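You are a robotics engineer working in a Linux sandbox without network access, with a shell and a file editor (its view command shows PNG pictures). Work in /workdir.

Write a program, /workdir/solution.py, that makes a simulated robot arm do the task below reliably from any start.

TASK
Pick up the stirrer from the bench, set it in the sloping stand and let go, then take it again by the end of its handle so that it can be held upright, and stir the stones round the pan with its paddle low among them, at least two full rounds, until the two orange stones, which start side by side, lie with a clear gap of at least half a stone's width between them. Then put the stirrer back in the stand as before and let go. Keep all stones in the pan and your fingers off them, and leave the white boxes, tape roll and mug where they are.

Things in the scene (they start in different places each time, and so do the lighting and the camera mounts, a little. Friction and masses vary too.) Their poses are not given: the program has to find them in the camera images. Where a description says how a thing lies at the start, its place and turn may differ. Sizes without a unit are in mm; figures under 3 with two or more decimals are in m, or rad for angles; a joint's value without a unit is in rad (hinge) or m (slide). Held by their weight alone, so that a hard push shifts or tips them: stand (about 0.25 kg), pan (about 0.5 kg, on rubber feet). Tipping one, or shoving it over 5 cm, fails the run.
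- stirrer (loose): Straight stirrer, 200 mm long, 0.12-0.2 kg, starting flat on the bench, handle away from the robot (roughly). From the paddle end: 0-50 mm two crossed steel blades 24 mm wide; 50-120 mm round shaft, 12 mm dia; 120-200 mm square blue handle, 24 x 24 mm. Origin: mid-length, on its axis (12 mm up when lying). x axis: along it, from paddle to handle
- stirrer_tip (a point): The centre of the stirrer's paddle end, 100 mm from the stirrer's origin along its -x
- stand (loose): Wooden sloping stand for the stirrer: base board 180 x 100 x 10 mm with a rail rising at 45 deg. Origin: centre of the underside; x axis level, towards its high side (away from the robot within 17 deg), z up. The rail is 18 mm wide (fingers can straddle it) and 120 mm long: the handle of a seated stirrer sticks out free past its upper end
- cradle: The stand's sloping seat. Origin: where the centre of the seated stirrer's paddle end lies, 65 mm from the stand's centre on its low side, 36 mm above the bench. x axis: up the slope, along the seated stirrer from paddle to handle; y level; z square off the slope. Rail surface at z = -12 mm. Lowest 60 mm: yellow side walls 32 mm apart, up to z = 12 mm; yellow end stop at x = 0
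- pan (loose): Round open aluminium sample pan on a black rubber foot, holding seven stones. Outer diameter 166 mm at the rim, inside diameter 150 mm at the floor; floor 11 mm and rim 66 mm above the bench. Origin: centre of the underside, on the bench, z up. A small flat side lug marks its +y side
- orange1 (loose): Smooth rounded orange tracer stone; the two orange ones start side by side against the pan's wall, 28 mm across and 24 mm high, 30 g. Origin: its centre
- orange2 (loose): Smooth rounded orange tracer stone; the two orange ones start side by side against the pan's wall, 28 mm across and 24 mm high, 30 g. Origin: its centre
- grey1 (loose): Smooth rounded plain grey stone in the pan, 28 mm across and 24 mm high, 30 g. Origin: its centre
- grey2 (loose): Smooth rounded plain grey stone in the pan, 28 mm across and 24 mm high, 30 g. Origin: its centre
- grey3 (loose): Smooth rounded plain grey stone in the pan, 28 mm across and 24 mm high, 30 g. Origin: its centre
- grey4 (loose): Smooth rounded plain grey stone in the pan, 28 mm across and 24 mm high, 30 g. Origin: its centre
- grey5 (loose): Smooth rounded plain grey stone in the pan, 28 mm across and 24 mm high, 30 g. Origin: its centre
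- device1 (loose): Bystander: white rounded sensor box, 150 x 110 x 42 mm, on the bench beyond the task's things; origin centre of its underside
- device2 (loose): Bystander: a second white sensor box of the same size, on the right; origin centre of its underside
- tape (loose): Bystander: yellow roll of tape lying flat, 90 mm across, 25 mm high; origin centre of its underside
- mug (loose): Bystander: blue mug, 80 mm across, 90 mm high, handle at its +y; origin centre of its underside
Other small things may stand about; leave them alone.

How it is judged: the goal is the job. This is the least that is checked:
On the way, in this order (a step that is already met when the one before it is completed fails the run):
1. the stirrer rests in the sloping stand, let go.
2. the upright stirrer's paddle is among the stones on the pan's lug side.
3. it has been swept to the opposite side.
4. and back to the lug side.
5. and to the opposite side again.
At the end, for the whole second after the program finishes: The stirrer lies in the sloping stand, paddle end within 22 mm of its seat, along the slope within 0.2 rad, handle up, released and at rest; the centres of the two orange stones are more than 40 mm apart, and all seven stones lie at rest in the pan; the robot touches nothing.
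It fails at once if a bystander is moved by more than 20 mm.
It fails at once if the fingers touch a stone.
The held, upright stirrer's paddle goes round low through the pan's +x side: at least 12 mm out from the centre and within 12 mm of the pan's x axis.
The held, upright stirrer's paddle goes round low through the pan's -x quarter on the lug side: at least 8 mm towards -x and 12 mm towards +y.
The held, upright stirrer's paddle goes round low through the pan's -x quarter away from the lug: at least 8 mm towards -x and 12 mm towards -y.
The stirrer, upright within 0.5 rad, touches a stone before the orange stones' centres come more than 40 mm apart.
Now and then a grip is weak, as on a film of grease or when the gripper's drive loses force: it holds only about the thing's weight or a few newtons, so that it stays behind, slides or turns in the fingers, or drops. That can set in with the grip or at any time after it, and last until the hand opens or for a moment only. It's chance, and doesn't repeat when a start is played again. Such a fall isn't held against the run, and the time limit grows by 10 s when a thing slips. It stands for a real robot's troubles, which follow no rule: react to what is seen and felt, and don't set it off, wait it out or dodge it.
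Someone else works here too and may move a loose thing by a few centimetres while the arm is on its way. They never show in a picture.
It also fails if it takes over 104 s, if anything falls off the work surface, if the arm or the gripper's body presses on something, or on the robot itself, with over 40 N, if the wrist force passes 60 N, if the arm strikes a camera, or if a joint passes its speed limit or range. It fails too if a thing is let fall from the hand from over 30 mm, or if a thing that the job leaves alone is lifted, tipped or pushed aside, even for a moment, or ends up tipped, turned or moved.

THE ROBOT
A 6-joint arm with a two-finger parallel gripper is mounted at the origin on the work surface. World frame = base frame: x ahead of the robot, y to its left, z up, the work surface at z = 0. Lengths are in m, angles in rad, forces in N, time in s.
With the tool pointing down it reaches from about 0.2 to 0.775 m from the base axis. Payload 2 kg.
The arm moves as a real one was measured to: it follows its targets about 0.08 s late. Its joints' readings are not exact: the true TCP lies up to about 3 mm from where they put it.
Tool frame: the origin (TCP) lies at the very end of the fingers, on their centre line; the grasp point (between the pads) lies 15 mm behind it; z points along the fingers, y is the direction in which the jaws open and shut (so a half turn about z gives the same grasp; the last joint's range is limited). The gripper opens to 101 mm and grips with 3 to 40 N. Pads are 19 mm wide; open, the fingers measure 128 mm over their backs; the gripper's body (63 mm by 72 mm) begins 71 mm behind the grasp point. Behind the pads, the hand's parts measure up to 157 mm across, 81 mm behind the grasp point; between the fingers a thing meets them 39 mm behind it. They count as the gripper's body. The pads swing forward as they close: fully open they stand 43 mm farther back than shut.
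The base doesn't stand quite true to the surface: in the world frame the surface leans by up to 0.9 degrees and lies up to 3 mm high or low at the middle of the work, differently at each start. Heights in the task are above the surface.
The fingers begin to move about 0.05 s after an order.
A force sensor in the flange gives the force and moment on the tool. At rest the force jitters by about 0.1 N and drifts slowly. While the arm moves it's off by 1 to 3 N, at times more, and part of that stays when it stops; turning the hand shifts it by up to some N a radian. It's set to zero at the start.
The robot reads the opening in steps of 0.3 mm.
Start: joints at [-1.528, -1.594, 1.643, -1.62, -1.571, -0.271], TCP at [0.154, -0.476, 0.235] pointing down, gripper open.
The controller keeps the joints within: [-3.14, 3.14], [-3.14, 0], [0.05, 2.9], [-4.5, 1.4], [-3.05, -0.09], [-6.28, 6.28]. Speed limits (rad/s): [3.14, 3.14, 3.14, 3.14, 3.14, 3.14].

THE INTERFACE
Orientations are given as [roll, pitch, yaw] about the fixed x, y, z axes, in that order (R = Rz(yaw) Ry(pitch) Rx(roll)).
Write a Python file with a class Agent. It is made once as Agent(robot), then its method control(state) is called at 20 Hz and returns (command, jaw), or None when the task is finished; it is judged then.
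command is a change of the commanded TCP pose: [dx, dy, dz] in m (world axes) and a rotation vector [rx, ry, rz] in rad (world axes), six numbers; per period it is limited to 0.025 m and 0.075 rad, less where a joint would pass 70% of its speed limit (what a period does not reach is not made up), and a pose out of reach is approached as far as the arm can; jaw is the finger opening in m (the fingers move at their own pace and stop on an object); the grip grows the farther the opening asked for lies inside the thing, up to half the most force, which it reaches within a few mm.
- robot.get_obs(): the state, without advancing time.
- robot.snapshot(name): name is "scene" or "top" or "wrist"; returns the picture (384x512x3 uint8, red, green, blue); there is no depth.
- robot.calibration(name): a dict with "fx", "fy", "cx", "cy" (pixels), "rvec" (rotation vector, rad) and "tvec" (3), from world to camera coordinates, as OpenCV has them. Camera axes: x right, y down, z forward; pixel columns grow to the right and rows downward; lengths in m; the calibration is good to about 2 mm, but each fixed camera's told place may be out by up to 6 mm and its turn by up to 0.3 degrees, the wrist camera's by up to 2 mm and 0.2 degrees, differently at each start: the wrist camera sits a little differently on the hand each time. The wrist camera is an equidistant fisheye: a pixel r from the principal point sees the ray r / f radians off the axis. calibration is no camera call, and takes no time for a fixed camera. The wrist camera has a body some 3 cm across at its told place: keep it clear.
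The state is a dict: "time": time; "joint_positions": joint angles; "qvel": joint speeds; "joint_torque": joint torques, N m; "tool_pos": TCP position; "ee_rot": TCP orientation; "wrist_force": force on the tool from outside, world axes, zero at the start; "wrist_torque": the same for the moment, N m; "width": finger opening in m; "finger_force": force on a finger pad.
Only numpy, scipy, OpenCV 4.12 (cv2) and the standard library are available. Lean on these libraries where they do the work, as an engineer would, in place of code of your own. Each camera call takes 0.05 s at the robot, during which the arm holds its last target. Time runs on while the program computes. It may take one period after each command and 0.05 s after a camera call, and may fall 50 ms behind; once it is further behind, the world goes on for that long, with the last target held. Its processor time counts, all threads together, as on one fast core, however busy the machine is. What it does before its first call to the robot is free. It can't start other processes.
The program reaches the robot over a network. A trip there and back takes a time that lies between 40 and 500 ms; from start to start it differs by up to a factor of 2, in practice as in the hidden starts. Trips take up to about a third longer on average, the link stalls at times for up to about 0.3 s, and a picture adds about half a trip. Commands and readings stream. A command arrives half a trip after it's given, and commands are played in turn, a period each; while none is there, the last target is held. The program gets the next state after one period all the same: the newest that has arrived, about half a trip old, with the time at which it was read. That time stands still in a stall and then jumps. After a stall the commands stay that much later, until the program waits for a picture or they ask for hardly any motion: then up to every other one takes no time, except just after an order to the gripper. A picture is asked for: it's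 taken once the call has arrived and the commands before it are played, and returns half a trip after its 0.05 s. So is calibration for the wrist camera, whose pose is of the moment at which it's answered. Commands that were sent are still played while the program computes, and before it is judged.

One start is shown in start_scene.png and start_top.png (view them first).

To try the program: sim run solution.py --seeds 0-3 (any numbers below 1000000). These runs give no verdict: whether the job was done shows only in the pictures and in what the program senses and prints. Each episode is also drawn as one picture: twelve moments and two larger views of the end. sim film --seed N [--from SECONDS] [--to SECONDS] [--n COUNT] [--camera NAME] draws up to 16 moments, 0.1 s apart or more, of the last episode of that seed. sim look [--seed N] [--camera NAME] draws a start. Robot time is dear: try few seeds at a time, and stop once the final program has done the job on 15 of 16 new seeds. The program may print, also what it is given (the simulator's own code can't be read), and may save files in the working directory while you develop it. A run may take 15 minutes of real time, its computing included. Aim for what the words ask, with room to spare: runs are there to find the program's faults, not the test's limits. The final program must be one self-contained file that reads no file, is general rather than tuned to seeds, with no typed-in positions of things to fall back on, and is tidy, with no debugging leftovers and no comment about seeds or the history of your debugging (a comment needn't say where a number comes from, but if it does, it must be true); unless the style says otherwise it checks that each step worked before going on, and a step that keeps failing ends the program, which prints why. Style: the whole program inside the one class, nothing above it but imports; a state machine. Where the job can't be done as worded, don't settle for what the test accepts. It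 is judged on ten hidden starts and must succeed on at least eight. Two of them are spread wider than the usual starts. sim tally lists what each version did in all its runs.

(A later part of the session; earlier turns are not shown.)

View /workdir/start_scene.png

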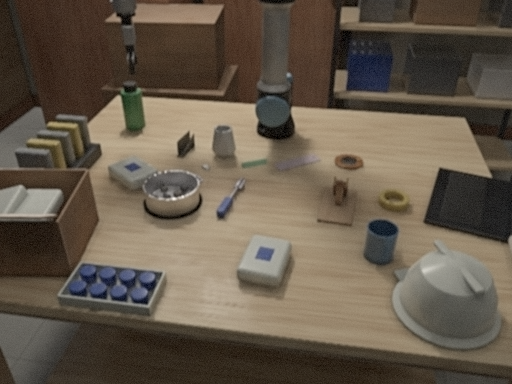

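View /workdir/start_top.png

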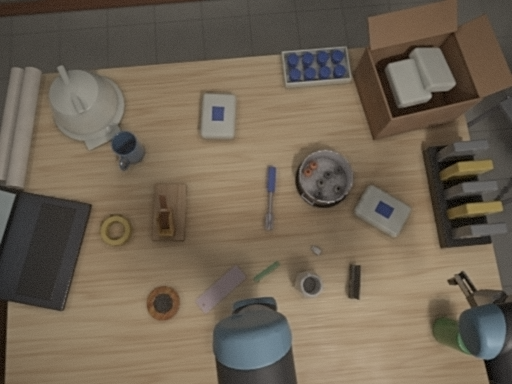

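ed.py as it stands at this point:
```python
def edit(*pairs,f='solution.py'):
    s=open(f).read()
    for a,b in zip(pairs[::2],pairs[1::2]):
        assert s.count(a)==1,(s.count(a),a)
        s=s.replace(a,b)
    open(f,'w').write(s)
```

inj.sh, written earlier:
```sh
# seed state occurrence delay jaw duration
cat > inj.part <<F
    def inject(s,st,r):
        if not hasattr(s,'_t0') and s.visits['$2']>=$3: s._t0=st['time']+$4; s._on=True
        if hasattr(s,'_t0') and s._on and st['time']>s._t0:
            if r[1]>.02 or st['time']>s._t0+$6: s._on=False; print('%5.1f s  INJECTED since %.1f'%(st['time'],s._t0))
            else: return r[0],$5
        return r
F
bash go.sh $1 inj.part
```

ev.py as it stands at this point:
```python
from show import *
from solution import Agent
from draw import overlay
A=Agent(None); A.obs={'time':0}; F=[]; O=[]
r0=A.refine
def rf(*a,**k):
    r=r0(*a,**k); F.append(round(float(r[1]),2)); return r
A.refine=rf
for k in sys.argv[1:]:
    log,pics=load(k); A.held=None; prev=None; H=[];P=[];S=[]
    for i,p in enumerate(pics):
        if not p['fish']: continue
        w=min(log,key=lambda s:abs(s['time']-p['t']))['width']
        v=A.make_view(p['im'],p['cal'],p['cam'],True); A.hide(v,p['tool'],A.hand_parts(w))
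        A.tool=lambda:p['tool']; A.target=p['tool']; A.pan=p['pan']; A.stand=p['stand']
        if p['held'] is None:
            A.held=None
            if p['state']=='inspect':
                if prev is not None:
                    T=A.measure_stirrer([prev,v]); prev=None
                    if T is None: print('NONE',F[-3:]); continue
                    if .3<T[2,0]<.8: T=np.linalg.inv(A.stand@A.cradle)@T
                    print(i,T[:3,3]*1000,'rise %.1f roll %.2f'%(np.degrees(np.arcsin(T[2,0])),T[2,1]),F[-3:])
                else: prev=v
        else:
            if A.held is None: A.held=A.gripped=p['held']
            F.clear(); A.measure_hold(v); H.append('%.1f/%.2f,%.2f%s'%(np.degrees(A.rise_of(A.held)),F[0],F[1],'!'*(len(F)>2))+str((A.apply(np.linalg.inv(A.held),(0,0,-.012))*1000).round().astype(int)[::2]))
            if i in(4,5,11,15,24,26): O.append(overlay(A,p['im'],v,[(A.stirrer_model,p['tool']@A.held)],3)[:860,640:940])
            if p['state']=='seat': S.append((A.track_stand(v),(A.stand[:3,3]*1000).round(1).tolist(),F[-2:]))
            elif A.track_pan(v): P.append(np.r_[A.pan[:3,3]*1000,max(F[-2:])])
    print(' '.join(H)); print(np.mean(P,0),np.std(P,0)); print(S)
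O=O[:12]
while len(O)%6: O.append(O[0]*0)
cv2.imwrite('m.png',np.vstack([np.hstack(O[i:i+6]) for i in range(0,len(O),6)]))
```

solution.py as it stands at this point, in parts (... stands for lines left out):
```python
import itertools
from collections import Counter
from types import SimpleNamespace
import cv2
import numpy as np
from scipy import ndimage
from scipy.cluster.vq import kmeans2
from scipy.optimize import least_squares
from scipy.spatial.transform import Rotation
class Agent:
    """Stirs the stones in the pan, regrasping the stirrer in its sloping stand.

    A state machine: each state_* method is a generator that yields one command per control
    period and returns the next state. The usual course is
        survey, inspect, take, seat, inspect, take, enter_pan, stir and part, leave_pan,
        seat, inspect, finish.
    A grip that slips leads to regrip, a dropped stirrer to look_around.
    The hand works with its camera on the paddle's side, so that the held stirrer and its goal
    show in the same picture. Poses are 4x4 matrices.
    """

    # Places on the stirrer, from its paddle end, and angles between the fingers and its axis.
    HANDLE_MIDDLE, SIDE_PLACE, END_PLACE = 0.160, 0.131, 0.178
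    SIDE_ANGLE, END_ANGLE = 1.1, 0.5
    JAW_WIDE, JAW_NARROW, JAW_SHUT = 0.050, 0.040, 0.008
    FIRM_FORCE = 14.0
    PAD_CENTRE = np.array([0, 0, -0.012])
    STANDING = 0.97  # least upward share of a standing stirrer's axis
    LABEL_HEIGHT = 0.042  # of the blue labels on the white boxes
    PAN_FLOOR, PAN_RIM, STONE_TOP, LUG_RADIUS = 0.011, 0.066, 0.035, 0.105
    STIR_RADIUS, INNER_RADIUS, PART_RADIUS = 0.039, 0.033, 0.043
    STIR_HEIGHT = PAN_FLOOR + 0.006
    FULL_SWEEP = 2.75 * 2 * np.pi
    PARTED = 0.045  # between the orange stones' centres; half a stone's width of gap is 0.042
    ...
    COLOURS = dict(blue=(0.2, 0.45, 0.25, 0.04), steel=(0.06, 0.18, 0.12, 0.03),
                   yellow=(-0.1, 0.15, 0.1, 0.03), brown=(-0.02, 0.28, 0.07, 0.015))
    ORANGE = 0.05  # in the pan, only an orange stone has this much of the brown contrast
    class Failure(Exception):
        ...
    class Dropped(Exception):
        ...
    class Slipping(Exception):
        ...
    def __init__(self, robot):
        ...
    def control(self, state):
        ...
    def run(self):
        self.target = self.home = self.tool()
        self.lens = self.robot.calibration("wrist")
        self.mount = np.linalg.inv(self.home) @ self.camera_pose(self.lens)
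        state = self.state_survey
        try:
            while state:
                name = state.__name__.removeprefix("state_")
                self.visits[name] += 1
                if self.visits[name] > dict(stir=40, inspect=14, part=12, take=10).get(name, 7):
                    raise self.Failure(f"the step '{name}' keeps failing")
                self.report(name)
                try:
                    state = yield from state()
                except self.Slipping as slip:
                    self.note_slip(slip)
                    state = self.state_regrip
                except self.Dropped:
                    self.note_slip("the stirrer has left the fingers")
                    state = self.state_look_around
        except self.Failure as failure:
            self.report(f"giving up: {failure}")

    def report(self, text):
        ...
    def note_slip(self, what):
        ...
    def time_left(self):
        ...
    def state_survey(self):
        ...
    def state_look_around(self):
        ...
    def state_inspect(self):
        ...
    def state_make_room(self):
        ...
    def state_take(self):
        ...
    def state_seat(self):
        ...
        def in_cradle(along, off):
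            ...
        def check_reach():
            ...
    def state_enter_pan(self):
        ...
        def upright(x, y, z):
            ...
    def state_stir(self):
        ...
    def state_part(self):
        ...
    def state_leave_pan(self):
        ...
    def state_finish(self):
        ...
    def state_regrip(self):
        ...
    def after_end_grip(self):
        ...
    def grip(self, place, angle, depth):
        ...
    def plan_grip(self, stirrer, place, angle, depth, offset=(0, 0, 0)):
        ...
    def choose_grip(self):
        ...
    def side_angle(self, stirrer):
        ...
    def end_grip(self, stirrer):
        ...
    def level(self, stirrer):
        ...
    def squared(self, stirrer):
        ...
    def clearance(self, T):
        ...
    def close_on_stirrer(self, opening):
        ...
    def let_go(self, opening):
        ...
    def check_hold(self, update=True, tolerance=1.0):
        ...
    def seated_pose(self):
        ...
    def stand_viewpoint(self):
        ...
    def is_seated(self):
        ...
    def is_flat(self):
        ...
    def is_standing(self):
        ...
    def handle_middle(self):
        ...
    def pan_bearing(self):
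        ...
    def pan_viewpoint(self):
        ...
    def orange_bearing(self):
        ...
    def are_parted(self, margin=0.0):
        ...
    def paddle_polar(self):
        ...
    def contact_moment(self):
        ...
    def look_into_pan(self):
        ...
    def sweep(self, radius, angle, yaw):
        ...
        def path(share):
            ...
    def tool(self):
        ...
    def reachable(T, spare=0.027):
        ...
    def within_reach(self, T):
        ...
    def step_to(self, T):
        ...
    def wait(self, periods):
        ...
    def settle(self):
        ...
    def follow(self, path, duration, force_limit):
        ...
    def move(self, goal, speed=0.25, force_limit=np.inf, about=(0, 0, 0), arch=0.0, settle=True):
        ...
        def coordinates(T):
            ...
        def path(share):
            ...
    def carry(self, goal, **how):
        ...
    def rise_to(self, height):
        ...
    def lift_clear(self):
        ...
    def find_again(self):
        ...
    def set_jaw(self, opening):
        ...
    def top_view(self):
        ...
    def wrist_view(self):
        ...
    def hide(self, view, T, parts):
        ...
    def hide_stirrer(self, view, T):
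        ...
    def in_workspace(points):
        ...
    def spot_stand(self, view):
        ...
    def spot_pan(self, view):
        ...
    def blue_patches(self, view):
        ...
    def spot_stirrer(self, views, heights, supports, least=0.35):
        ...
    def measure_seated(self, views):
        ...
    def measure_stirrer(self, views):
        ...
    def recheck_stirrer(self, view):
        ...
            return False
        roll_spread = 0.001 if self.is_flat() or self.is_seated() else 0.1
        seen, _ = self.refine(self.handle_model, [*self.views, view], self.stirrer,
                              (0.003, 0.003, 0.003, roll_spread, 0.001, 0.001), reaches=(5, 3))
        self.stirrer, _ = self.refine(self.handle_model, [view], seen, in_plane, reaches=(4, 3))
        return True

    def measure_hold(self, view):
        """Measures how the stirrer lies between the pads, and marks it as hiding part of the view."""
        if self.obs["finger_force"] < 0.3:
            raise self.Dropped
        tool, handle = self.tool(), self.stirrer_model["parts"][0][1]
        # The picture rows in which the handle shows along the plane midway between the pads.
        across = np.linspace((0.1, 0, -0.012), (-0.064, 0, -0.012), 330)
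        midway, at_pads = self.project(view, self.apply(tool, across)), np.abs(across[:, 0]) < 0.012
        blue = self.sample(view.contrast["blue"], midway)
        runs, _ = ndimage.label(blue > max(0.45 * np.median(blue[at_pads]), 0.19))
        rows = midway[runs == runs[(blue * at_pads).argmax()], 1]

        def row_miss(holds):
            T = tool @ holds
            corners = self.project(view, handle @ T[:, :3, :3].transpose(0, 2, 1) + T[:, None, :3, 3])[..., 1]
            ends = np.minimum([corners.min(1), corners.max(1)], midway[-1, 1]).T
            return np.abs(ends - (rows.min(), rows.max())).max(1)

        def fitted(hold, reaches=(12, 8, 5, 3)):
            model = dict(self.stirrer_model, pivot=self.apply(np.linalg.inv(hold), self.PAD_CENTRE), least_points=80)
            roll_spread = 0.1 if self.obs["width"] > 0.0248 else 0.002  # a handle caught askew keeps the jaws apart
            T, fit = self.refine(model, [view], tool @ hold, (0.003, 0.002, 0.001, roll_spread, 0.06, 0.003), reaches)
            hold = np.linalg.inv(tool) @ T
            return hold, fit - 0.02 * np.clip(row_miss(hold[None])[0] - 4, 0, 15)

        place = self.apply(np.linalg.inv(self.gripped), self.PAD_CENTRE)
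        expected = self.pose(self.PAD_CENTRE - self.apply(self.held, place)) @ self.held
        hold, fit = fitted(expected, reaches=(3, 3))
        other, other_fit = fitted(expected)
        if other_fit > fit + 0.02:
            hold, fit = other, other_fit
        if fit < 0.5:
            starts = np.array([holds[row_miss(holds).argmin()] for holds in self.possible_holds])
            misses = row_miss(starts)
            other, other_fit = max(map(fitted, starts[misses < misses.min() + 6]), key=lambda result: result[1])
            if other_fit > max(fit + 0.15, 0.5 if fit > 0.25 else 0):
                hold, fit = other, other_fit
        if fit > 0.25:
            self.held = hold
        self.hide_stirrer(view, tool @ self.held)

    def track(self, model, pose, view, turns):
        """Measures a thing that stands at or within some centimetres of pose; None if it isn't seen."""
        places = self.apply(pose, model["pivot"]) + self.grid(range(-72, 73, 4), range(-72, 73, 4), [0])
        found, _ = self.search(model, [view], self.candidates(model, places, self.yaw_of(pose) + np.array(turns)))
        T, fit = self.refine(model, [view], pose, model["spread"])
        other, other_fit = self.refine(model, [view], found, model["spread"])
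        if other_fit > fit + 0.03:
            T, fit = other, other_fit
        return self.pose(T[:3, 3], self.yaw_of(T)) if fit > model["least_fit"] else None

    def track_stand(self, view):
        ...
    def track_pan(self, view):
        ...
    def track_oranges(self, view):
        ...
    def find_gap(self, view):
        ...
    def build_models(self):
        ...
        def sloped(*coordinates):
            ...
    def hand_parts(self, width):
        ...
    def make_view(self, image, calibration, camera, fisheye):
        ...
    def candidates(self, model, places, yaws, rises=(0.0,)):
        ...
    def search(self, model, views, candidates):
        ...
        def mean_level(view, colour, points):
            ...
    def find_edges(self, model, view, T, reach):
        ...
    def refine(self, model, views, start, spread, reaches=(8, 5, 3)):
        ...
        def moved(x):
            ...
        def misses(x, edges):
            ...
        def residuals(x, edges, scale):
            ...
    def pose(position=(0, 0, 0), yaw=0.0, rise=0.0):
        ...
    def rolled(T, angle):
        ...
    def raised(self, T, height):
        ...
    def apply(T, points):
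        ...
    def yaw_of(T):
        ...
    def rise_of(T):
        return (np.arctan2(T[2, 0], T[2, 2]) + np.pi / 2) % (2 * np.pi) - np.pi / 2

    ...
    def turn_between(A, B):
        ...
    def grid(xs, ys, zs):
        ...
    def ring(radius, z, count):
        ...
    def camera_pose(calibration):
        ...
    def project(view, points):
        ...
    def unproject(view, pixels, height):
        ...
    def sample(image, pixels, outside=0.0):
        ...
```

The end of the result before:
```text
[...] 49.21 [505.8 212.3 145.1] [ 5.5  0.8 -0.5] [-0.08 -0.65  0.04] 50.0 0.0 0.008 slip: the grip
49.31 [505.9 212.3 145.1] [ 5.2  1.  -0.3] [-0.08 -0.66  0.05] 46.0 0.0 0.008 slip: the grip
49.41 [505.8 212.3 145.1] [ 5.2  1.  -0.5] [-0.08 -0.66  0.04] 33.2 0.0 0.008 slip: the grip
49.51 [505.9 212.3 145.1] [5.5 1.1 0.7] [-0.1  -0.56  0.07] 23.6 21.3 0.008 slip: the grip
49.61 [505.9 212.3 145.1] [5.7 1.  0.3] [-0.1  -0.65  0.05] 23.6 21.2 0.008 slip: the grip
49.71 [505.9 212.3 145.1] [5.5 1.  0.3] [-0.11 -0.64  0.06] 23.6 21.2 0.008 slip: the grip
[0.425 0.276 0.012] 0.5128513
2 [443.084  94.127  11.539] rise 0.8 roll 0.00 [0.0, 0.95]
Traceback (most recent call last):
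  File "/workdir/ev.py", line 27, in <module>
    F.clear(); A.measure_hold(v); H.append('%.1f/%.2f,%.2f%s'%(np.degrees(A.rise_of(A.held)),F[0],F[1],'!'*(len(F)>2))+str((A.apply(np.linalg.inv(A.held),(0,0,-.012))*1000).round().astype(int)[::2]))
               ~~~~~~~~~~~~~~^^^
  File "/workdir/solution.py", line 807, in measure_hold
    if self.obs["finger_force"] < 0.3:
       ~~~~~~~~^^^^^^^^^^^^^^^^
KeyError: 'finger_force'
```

```bash
cd /workdir; wc -l solution.py; sed -i "s/^        A.tool=lambda/        A.obs=dict(time=0,finger_force=18,width=w); A.tool=lambda/; s/'rise %.1f roll %.2f'%(np.degrees(np.arcsin(T\[2,0\])),T\[2,1\])/'rise %.1f roll %.2f yaw %.2f'%(np.degrees(np.arcsin(T[2,0])),T[2,1],A.yaw_of(A.level(T)))/" ev.py; python3 ev.py 1807978055 1997285463 2039003341 921761756| grep -v True
```

```text
1149 solution.py
2 [443.084  94.127  11.539] rise 0.8 roll 0.00 yaw 0.05 [0.0, 0.95]
8 [ 1.576 -0.146  3.885] rise -3.9 roll -0.02 yaw -0.00 [0.96, 0.97, 0.75]
20 [414.576 273.874  14.048] rise 89.8 roll -0.00 yaw 0.46 [0.46, 0.65, 0.65]
22 [420.748 273.119  12.974] rise 88.6 roll -0.00 yaw 0.69 [0.48, 0.73, 0.4]
50 [477.28   58.585   5.388] rise 5.2 roll 0.42 yaw 3.73 [0.76, 0.85, 0.81]
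206.9/0.53,0.86[134   6] 207.5/0.66,0.78[134   6] 207.1/0.82,0.87[134   6] 242.6/0.84,0.92[176  -1] 242.5/0.95,0.96[176  -1] 242.4/0.87,0.87[176  -1] 242.2/0.79,0.77[176  -1] 242.3/0.81,0.82[176  -1] 241.6/0.75,0.76[175  -1] 245.4/0.12,0.37![161  -4] 206.8/0.22,0.49![137   4] 242.1/0.15,0.38![135   0] 241.9/0.57,0.56[143   5] 241.6/0.55,0.53[142   5] 241.8/0.41,0.49![142   5] 241.0/0.46,0.53[142   5] 238.2/0.33,0.31![178   4] 240.1/0.40,0.39![177   0] 242.1/0.43,0.43![175  -4] 238.9/0.40,0.39![177   0] 239.3/0.39,0.40![174  -4] 211.8/0.35,0.39![164  -4] 233.6/0.34,0.35![163  -4] 237.3/0.18,0.24![175  -4] 237.5/0.22,0.21![175  -4] 237.7/0.33,0.30![180   4] 238.2/0.30,0.35![180   4] 238.1/0.22,0.25![180   4] 259.1/0.19,0.20![175   4] 259.0/0.21,0.36![175   4] 259.8/0.29,0.33![175   4] 258.8/0.23,0.35![175   4] 258.6/0.24,0.35![175   4] 182.2/0.68,0.52[132   6]
[445.588 245.467  -0.517   0.983] [0.867 0.608 0.483 0.012]
2 [482.837 -81.624  13.781] rise 0.5 roll 0.00 yaw 0.10 [0.0, 0.0, 0.85]
8 [ 1.192 -0.129  4.067] rise -3.6 roll -0.01 yaw 0.00 [0.93, 0.93, 1.0]
17 [ 600.077 -242.008   15.561] rise -0.2 roll -0.00 yaw -1.16 [1.0, 0.0, 0.99]
207.1/0.76,0.76[134   6] 207.3/0.72,0.71[134   6] 206.7/0.82,0.82[134   6] 241.8/0.94,0.94[176  -1] 241.7/0.98,0.97[176  -1] 241.7/0.18,0.20![176  -1]
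[ 493.982 -353.441    1.941    1.   ] [0.527 0.087 0.752 0.   ]
2 [422.896 -72.53   13.508] rise -0.4 roll 0.00 yaw -0.43 [0.99, 0.0, 0.74]
4 [438.977 -41.824  14.914] rise -0.3 roll -0.00 yaw -0.43 [0.74, 0.0, 0.84]
10 [ 0.845 -0.294  3.953] rise -3.8 roll -0.01 yaw -0.00 [0.91, 0.91, 0.66]
34 [ 0.134 -0.093  4.019] rise -4.5 roll -0.01 yaw 0.00 [0.94, 0.94, 0.67]
206.3/0.68,0.67[134   5] 206.6/0.75,0.85[134   6] 206.0/0.87,0.91[133   5] 242.2/0.96,0.95[176  -1] 258.5/0.28,0.25![178   4] 259.9/0.42,0.61[176  -1] 261.2/0.49,0.55[176  -1] 261.8/0.59,0.60[176  -1] 240.8/0.45,0.41![177  -4] 240.1/0.83,0.82[178  -1] 239.8/0.68,0.66[178  -1] 239.7/0.74,0.73[178  -1] 239.8/0.80,0.81[178  -1] 239.7/0.73,0.71[178  -1] 239.7/0.78,0.78[178  -1] 239.8/0.73,0.72[177  -2] 239.6/0.59,0.59[178  -1] 239.3/0.72,0.75[178  -1] 239.3/0.71,0.74[178  -2] 239.5/0.72,0.76[177  -2] 239.7/0.59,0.64![178  -2] 240.1/0.93,0.95[178  -2] 240.2/0.95,0.94[178  -2] 240.2/0.90,0.91[178  -1]
[ 469.582 -244.426   -2.042    0.979] [0.885 1.23  0.551 0.023]
NONE [0.35, 0.33, 0.3]
NONE [0.21, 0.22, 0.17]
NONE [0.0, 0.0, 0.0]
10 [424.796 -73.4    14.818] rise -1.6 roll 0.00 yaw -0.43 [0.0, 0.0, 0.89]
12 [439.098 -41.675  14.728] rise -1.2 roll 0.00 yaw -0.42 [0.89, 0.0, 0.76]
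19 [ 1.381 -0.15   3.928] rise -4.1 roll 0.01 yaw -0.00 [0.89, 0.89, 0.68]
38 [ 0.186 -0.009  4.004] rise -4.2 roll 0.00 yaw 0.00 [0.94, 0.94, 0.69]
207.1/0.65,0.66[133   6] 207.6/0.71,0.86[134   6] 207.2/0.78,0.80[133   6] 206.9/0.93,0.92[133   6] 241.8/0.93,0.93[176  -1] 241.7/0.86,0.88[176  -1] 241.6/0.79,0.78[175  -1] 241.2/0.68,0.68[175  -1] 240.6/0.80,0.78[175  -1] 240.5/0.79,0.79[175  -1] 240.9/0.68,0.68[175  -1] 240.8/0.81,0.83[175  -1] 241.0/0.78,0.78[175  -1] 240.6/0.73,0.68[175  -1] 240.9/0.63,0.64![175  -1] 240.4/0.74,0.74[175  -1] 240.2/0.80,0.78[175  -1] 240.6/0.90,0.90[176  -1] 240.8/0.93,0.94[176  -2] 240.8/0.90,0.91[176  -1]
[ 469.733 -244.354   -1.9      0.981] [0.927 1.168 0.574 0.018]
```

```bash
cd /workdir; python3 - <<'E'
from ed import edit
s=open('solution.py').read()
def between(a,b): i=s.index(a); return s[i:s.index(b,i)]
edit(between('    def measure_hold','    def track(self'),'''    def handle_rows(self, view, holds):
        """For each in-hand pose, by how many picture rows the handle's two ends lie below those of
        the blue stretch that is seen between the pads."""
        across = np.linspace((0.1, 0, -0.012), (-0.064, 0, -0.012), 330)
        midway, at_pads = self.project(view, self.apply(self.tool(), across)), np.abs(across[:, 0]) < 0.012
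        blue = self.sample(view.contrast["blue"], midway)
        runs, _ = ndimage.label(blue > max(0.45 * np.median(blue[at_pads]), 0.19))
        seen = midway[runs == runs[(blue * at_pads).argmax()], 1]
        T, handle = self.tool() @ holds, self.handle_model["parts"][0][1]
        rows = self.project(view, handle @ T[:, :3, :3].transpose(0, 2, 1) + T[:, None, :3, 3])[..., 1]
        return np.minimum([rows.min(1), rows.max(1)], midway[-1, 1]).T - (seen.min(), seen.max())

    def fit_hold(self, view, starts, reaches=(12, 8, 5, 3)):
        """The best in-hand pose reached from any of starts, and how well it fits."""
        # A handle caught askew keeps the jaws further apart.
        skew = np.arcsin(min(self.obs["width"] / 0.0335, 1)) - np.pi / 4
        results = []
        for hold, roll in itertools.product(starts, (-skew, skew) if skew > 0.06 else [0]):
            hold = self.rolled(hold, roll - np.arctan2(-hold[1, 2], hold[1, 1]))
            model = dict(self.stirrer_model, pivot=self.apply(np.linalg.inv(hold), self.PAD_CENTRE), least_points=80)
            spread = (0.003, 0.002, 0.001, 0.06 if roll else 0.002, 0.06, 0.003)
            T, fit = self.refine(model, [view], self.tool() @ hold, spread, reaches)
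            hold = np.linalg.inv(self.tool()) @ T
            near, far = self.handle_rows(view, hold[None])[0]
            # Blue beyond the handle's far end may be background, so that isn't held against a pose.
            results.append((hold, fit - 0.02 * np.clip(max(abs(near), far) - 4, 0, 15)))
        return max(results, key=lambda result: result[1])

    def measure_hold(self, view):
        """Measures how the stirrer lies between the pads, and marks it as hiding part of the view."""
        if self.obs["finger_force"] < 0.3:
            raise self.Dropped
        place = self.apply(np.linalg.inv(self.gripped), self.PAD_CENTRE)
        expected = self.pose(self.PAD_CENTRE - self.apply(self.held, place)) @ self.held
        hold, fit = self.fit_hold(view, [expected], reaches=(3, 3))
        other, other_fit = self.fit_hold(view, [expected])
        if other_fit > fit + 0.02:
            hold, fit = other, other_fit
        if fit < 0.5:
            # Its weight can only swing the stirrer towards the fingers' direction, or a little away.
            least_rise = min(self.rise_of(self.held), 1.5 * np.pi - 0.6) - 0.3
            starts = np.array([holds[np.abs(self.handle_rows(view, holds)).max(1).argmin()]
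                               for holds in self.possible_holds if self.rise_of(holds[0]) > least_rise])
            misses = np.abs(self.handle_rows(view, starts)).max(1)
            other, other_fit = self.fit_hold(view, starts[misses < misses.min() + 6])
            if other_fit > max(fit + 0.15, 0.5 if fit > 0.25 else 0):
                hold, fit = other, other_fit
        if fit > 0.25:
            self.held = hold
        self.hide_stirrer(view, self.tool() @ self.held)

''',
'''        return (np.arctan2(T[2, 0], T[2, 2]) + np.pi / 2) % (2 * np.pi) - np.pi / 2''','''        """Climb of the x axis; pi for a tool that points down."""
        return (np.arctan2(T[2, 0], T[2, 2]) + 0.8) % (2 * np.pi) - 0.8''',
)
E
python3 ev.py 1807978055 2039003341 9627100126| grep '/'; bash inj.sh 15 stir 3 0.9 0.05 0.8; grep -A10 ' look_around' o.txt|head -24; bash inj.sh 14 enter_pan 1 5.3 0.05 0.8; grep -A12 ' look_around' o.txt | head -30
```

```text
206.9/0.53,0.86[134   6] 207.5/0.66,0.78[134   6] 207.1/0.82,0.87[134   6] 242.6/0.84,0.92[176  -1] 242.5/0.95,0.96[176  -1] 242.4/0.87,0.87[176  -1] 242.2/0.79,0.77[176  -1] 242.3/0.81,0.82[176  -1] 241.6/0.75,0.76[175  -1] 255.8/0.11,0.12![161  -3] 232.4/0.21,0.27![137   4] 242.4/0.37,0.38![135   0] 242.0/0.56,0.49![142   5] 240.8/0.59,0.45![142   5] 240.3/0.43,0.34![142   5] 242.2/0.45,0.33![142   5] 240.1/0.33,0.43![178   4] 236.7/0.33,0.33![177   0] 233.6/0.39,0.40![178   4] 233.2/0.30,0.39![178   4] 243.7/0.32,0.28![174  -4] 237.4/0.26,0.26![164  -4] 237.4/0.31,0.36![163  -4] 239.6/0.25,0.21![175  -4] 231.9/0.25,0.25![178   4] 237.7/0.46,0.48![180   4] 238.2/0.30,0.35![180   4] 238.1/0.22,0.25![180   4] 259.1/0.19,0.20![175   4] 259.0/0.21,0.36![175   4] 259.8/0.29,0.33![175   4] 258.8/0.23,0.35![175   4] 258.6/0.24,0.35![175   4] 182.7/0.70,0.58[132   6]
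206.3/0.68,0.67[134   5] 206.6/0.75,0.85[134   6] 206.1/0.87,0.92[133   5] 242.2/0.96,0.95[176  -1] 258.5/0.28,0.25![178   4] 259.9/0.42,0.61[176  -1] 261.2/0.49,0.56[176  -1] 261.8/0.60,0.60[176  -1] 240.8/0.45,0.42![177  -4] 240.1/0.83,0.82[178  -1] 239.8/0.68,0.66[178  -1] 239.7/0.74,0.73[178  -1] 239.8/0.80,0.81[178  -1] 239.7/0.73,0.72[178  -1] 239.7/0.78,0.78[178  -1] 239.8/0.73,0.72[177  -2] 239.6/0.59,0.59[178  -1] 239.3/0.72,0.75[178  -1] 239.8/0.72,0.74[178  -1] 239.6/0.71,0.75[177  -2] 239.7/0.59,0.64[178  -2] 240.1/0.93,0.95[178  -1] 240.2/0.95,0.94[178  -2] 240.2/0.90,0.91[178  -1]
206.2/0.70,0.71[134   6] 206.0/0.71,0.69[134   6] 206.1/0.81,0.83[134   6] 241.0/0.86,0.84[176  -1] 241.2/0.93,0.94[175  -1] 241.1/0.83,0.82[175  -1] 241.0/0.68,0.66[175  -1] 239.1/0.78,0.80[175  -1] 238.8/0.80,0.82[175  -1] 239.0/0.79,0.76[175  -1] 238.6/0.81,0.81[175  -1] 238.7/0.82,0.82[175  -1] 238.7/0.76,0.69[175  -1] 237.5/0.82,0.80[175  -1] 237.6/0.79,0.79[175  -1] 237.6/0.81,0.81[175  -1] 237.6/0.74,0.75[175  -1] 237.4/0.70,0.73[176  -1] 237.8/0.93,0.93[175  -1] 238.5/0.89,0.89[176  -1] 238.3/0.94,0.93[176  -1]
seed 15: ran (84.01 s, 4.19 s of it while the program computed)
  {'wrist_N': 4.45, 'joint_speed': 0.65}
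  printed:
    data/run_2263111988.pkl | 0.0 survey | 0.0 inspect | 5.2 take | 9.3 seat | 15.7 inspect | 18.2 the stirrer lies in the stand | 18.2 take | 22.1 enter_pan | 25.0 o29 | 29.1 o31 | 30.5 o26 | 32.3 o27 | 33.1 slip: the grip has lost force | 33.1 regrip | 33.6 slip: the stirrer has left the fingers | 33.6 look_around | 33.4 INJECTED since 32.9 | 35.0 inspect | 37.6 take | 42.0 enter_pan | 44.3 o27 | 50.9 o27 | 52.7 o27 | 54.6 o25 | 56.3 o27 | 58.1 o27 | 59.9 part | 60.3 o38 | 63.6 o41 | 65.3 part | 65.7 o46 | 69.0 o89 | 70.1 o80 | 71.9 o83 | 71.9 leave_pan | 74.2 o83 | 74.2 2.8 rounds stirred | 74.2 seat | 80.0 inspect | 82.4 the stirrer lies in the stand | 82.4 finish | 82.4 o84 | 82.4 done
seed 15 drawn, picture: /workdir/pics/film_23_15.png
1 run
     33.6 s  look_around
     33.4 s  INJECTED since 32.9
     35.0 s  inspect
             stirrer [422.5, 272.2, 12.7] yaw 15.5 rise 90.6 [0.61, 0.53, 0.43]
              in cradle [-152.9, 404.6, 121.8] yaw 24.1 rise 50.4 roll -0.01
             pan [444.6, 243.0, 0.6] yaw 0.0 rise 0.0 [0.92, 0.92]
             stand [556.1, -190.8, -1.9] yaw -16.7 rise 0.0 [0.9, 0.89]
     37.6 s  take
             held [87.3, -1.1, 141.6] yaw 0.0 rise 241.0 [0.71, 0.62] [176.6, 1.4, -1.7] 18.7
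     42.0 s  enter_pan
             held [85.2, -1.3, 142.8] yaw 0.1 rise 241.7 [0.91, 0.95] [176.7, 1.9, -1.7] 19.3
seed 14: ran (100.78 s, 5.88 s of it while the program computed)
  {'wrist_N': 3.97, 'joint_speed': 0.64}
  printed:
    data/run_2416637815.pkl | 0.0 survey | 0.0 inspect | 5.3 take | 9.4 seat | 16.1 inspect | 18.8 the stirrer lies in the stand | 18.8 take | 22.9 enter_pan | 26.7 o29 | 28.2 slip: the grip has lost force | 28.2 regrip | 28.5 slip: the stirrer has left the fingers | 28.5 look_around | 28.2 INJECTED since 27.9 | 31.6 inspect | 34.9 look_around | 36.4 inspect | 41.8 inspect | 47.5 take | 52.2 enter_pan | 54.5 o29 | 59.1 o27 | 63.2 o28 | 72.6 part | 73.0 o24 | 73.5 o24 | 74.2 part | 74.7 o27 | 78.2 o38 | 80.1 part | 80.6 o39 | 87.6 leave_pan | 89.9 o67 | 89.9 3.0 rounds stirred | 89.9 seat | 96.5 inspect | 99.1 the stirrer lies in the stand | 99.1 finish | 99.1 o69 | 99.1 done
seed 14 drawn, picture: /workdir/pics/film_24_14.png
1 run
     28.5 s  look_around
     28.2 s  INJECTED since 27.9
     31.6 s  inspect
             stirrer None
     34.9 s  look_around
     36.4 s  inspect
             stirrer [534.2, -335.7, 16.8] yaw 153.8 rise 89.0 [0.6, 0.49, 0.65]
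              in cradle [-39.4, -639.3, 13.6] yaw 150.3 rise 126.9 roll -0.00
     41.8 s  inspect
             stirrer [533.7, -336.0, 15.3] yaw -21.7 rise 90.2 [0.7, 0.76, 0.81]
              in cradle [-40.8, -639.5, 13.0] yaw -25.8 rise 50.6 roll -0.00
             pan [496.0, -354.1, 0.3] yaw 0.0 rise 0.0 [0.98, 0.98]
             stand None
     47.5 s  take
             held [85.2, 0.2, 141.5] yaw 3.6 rise 241.5 [0.61, 0.66, 0.6] [175.5, 0.0, -1.4] 18.9
     52.2 s  enter_pan
             held [83.4, 0.9, 142.4] yaw 5.8 rise 242.2 [0.71, 0.93, 0.7] [175.5, -0.6, -1.4] 19.2
```

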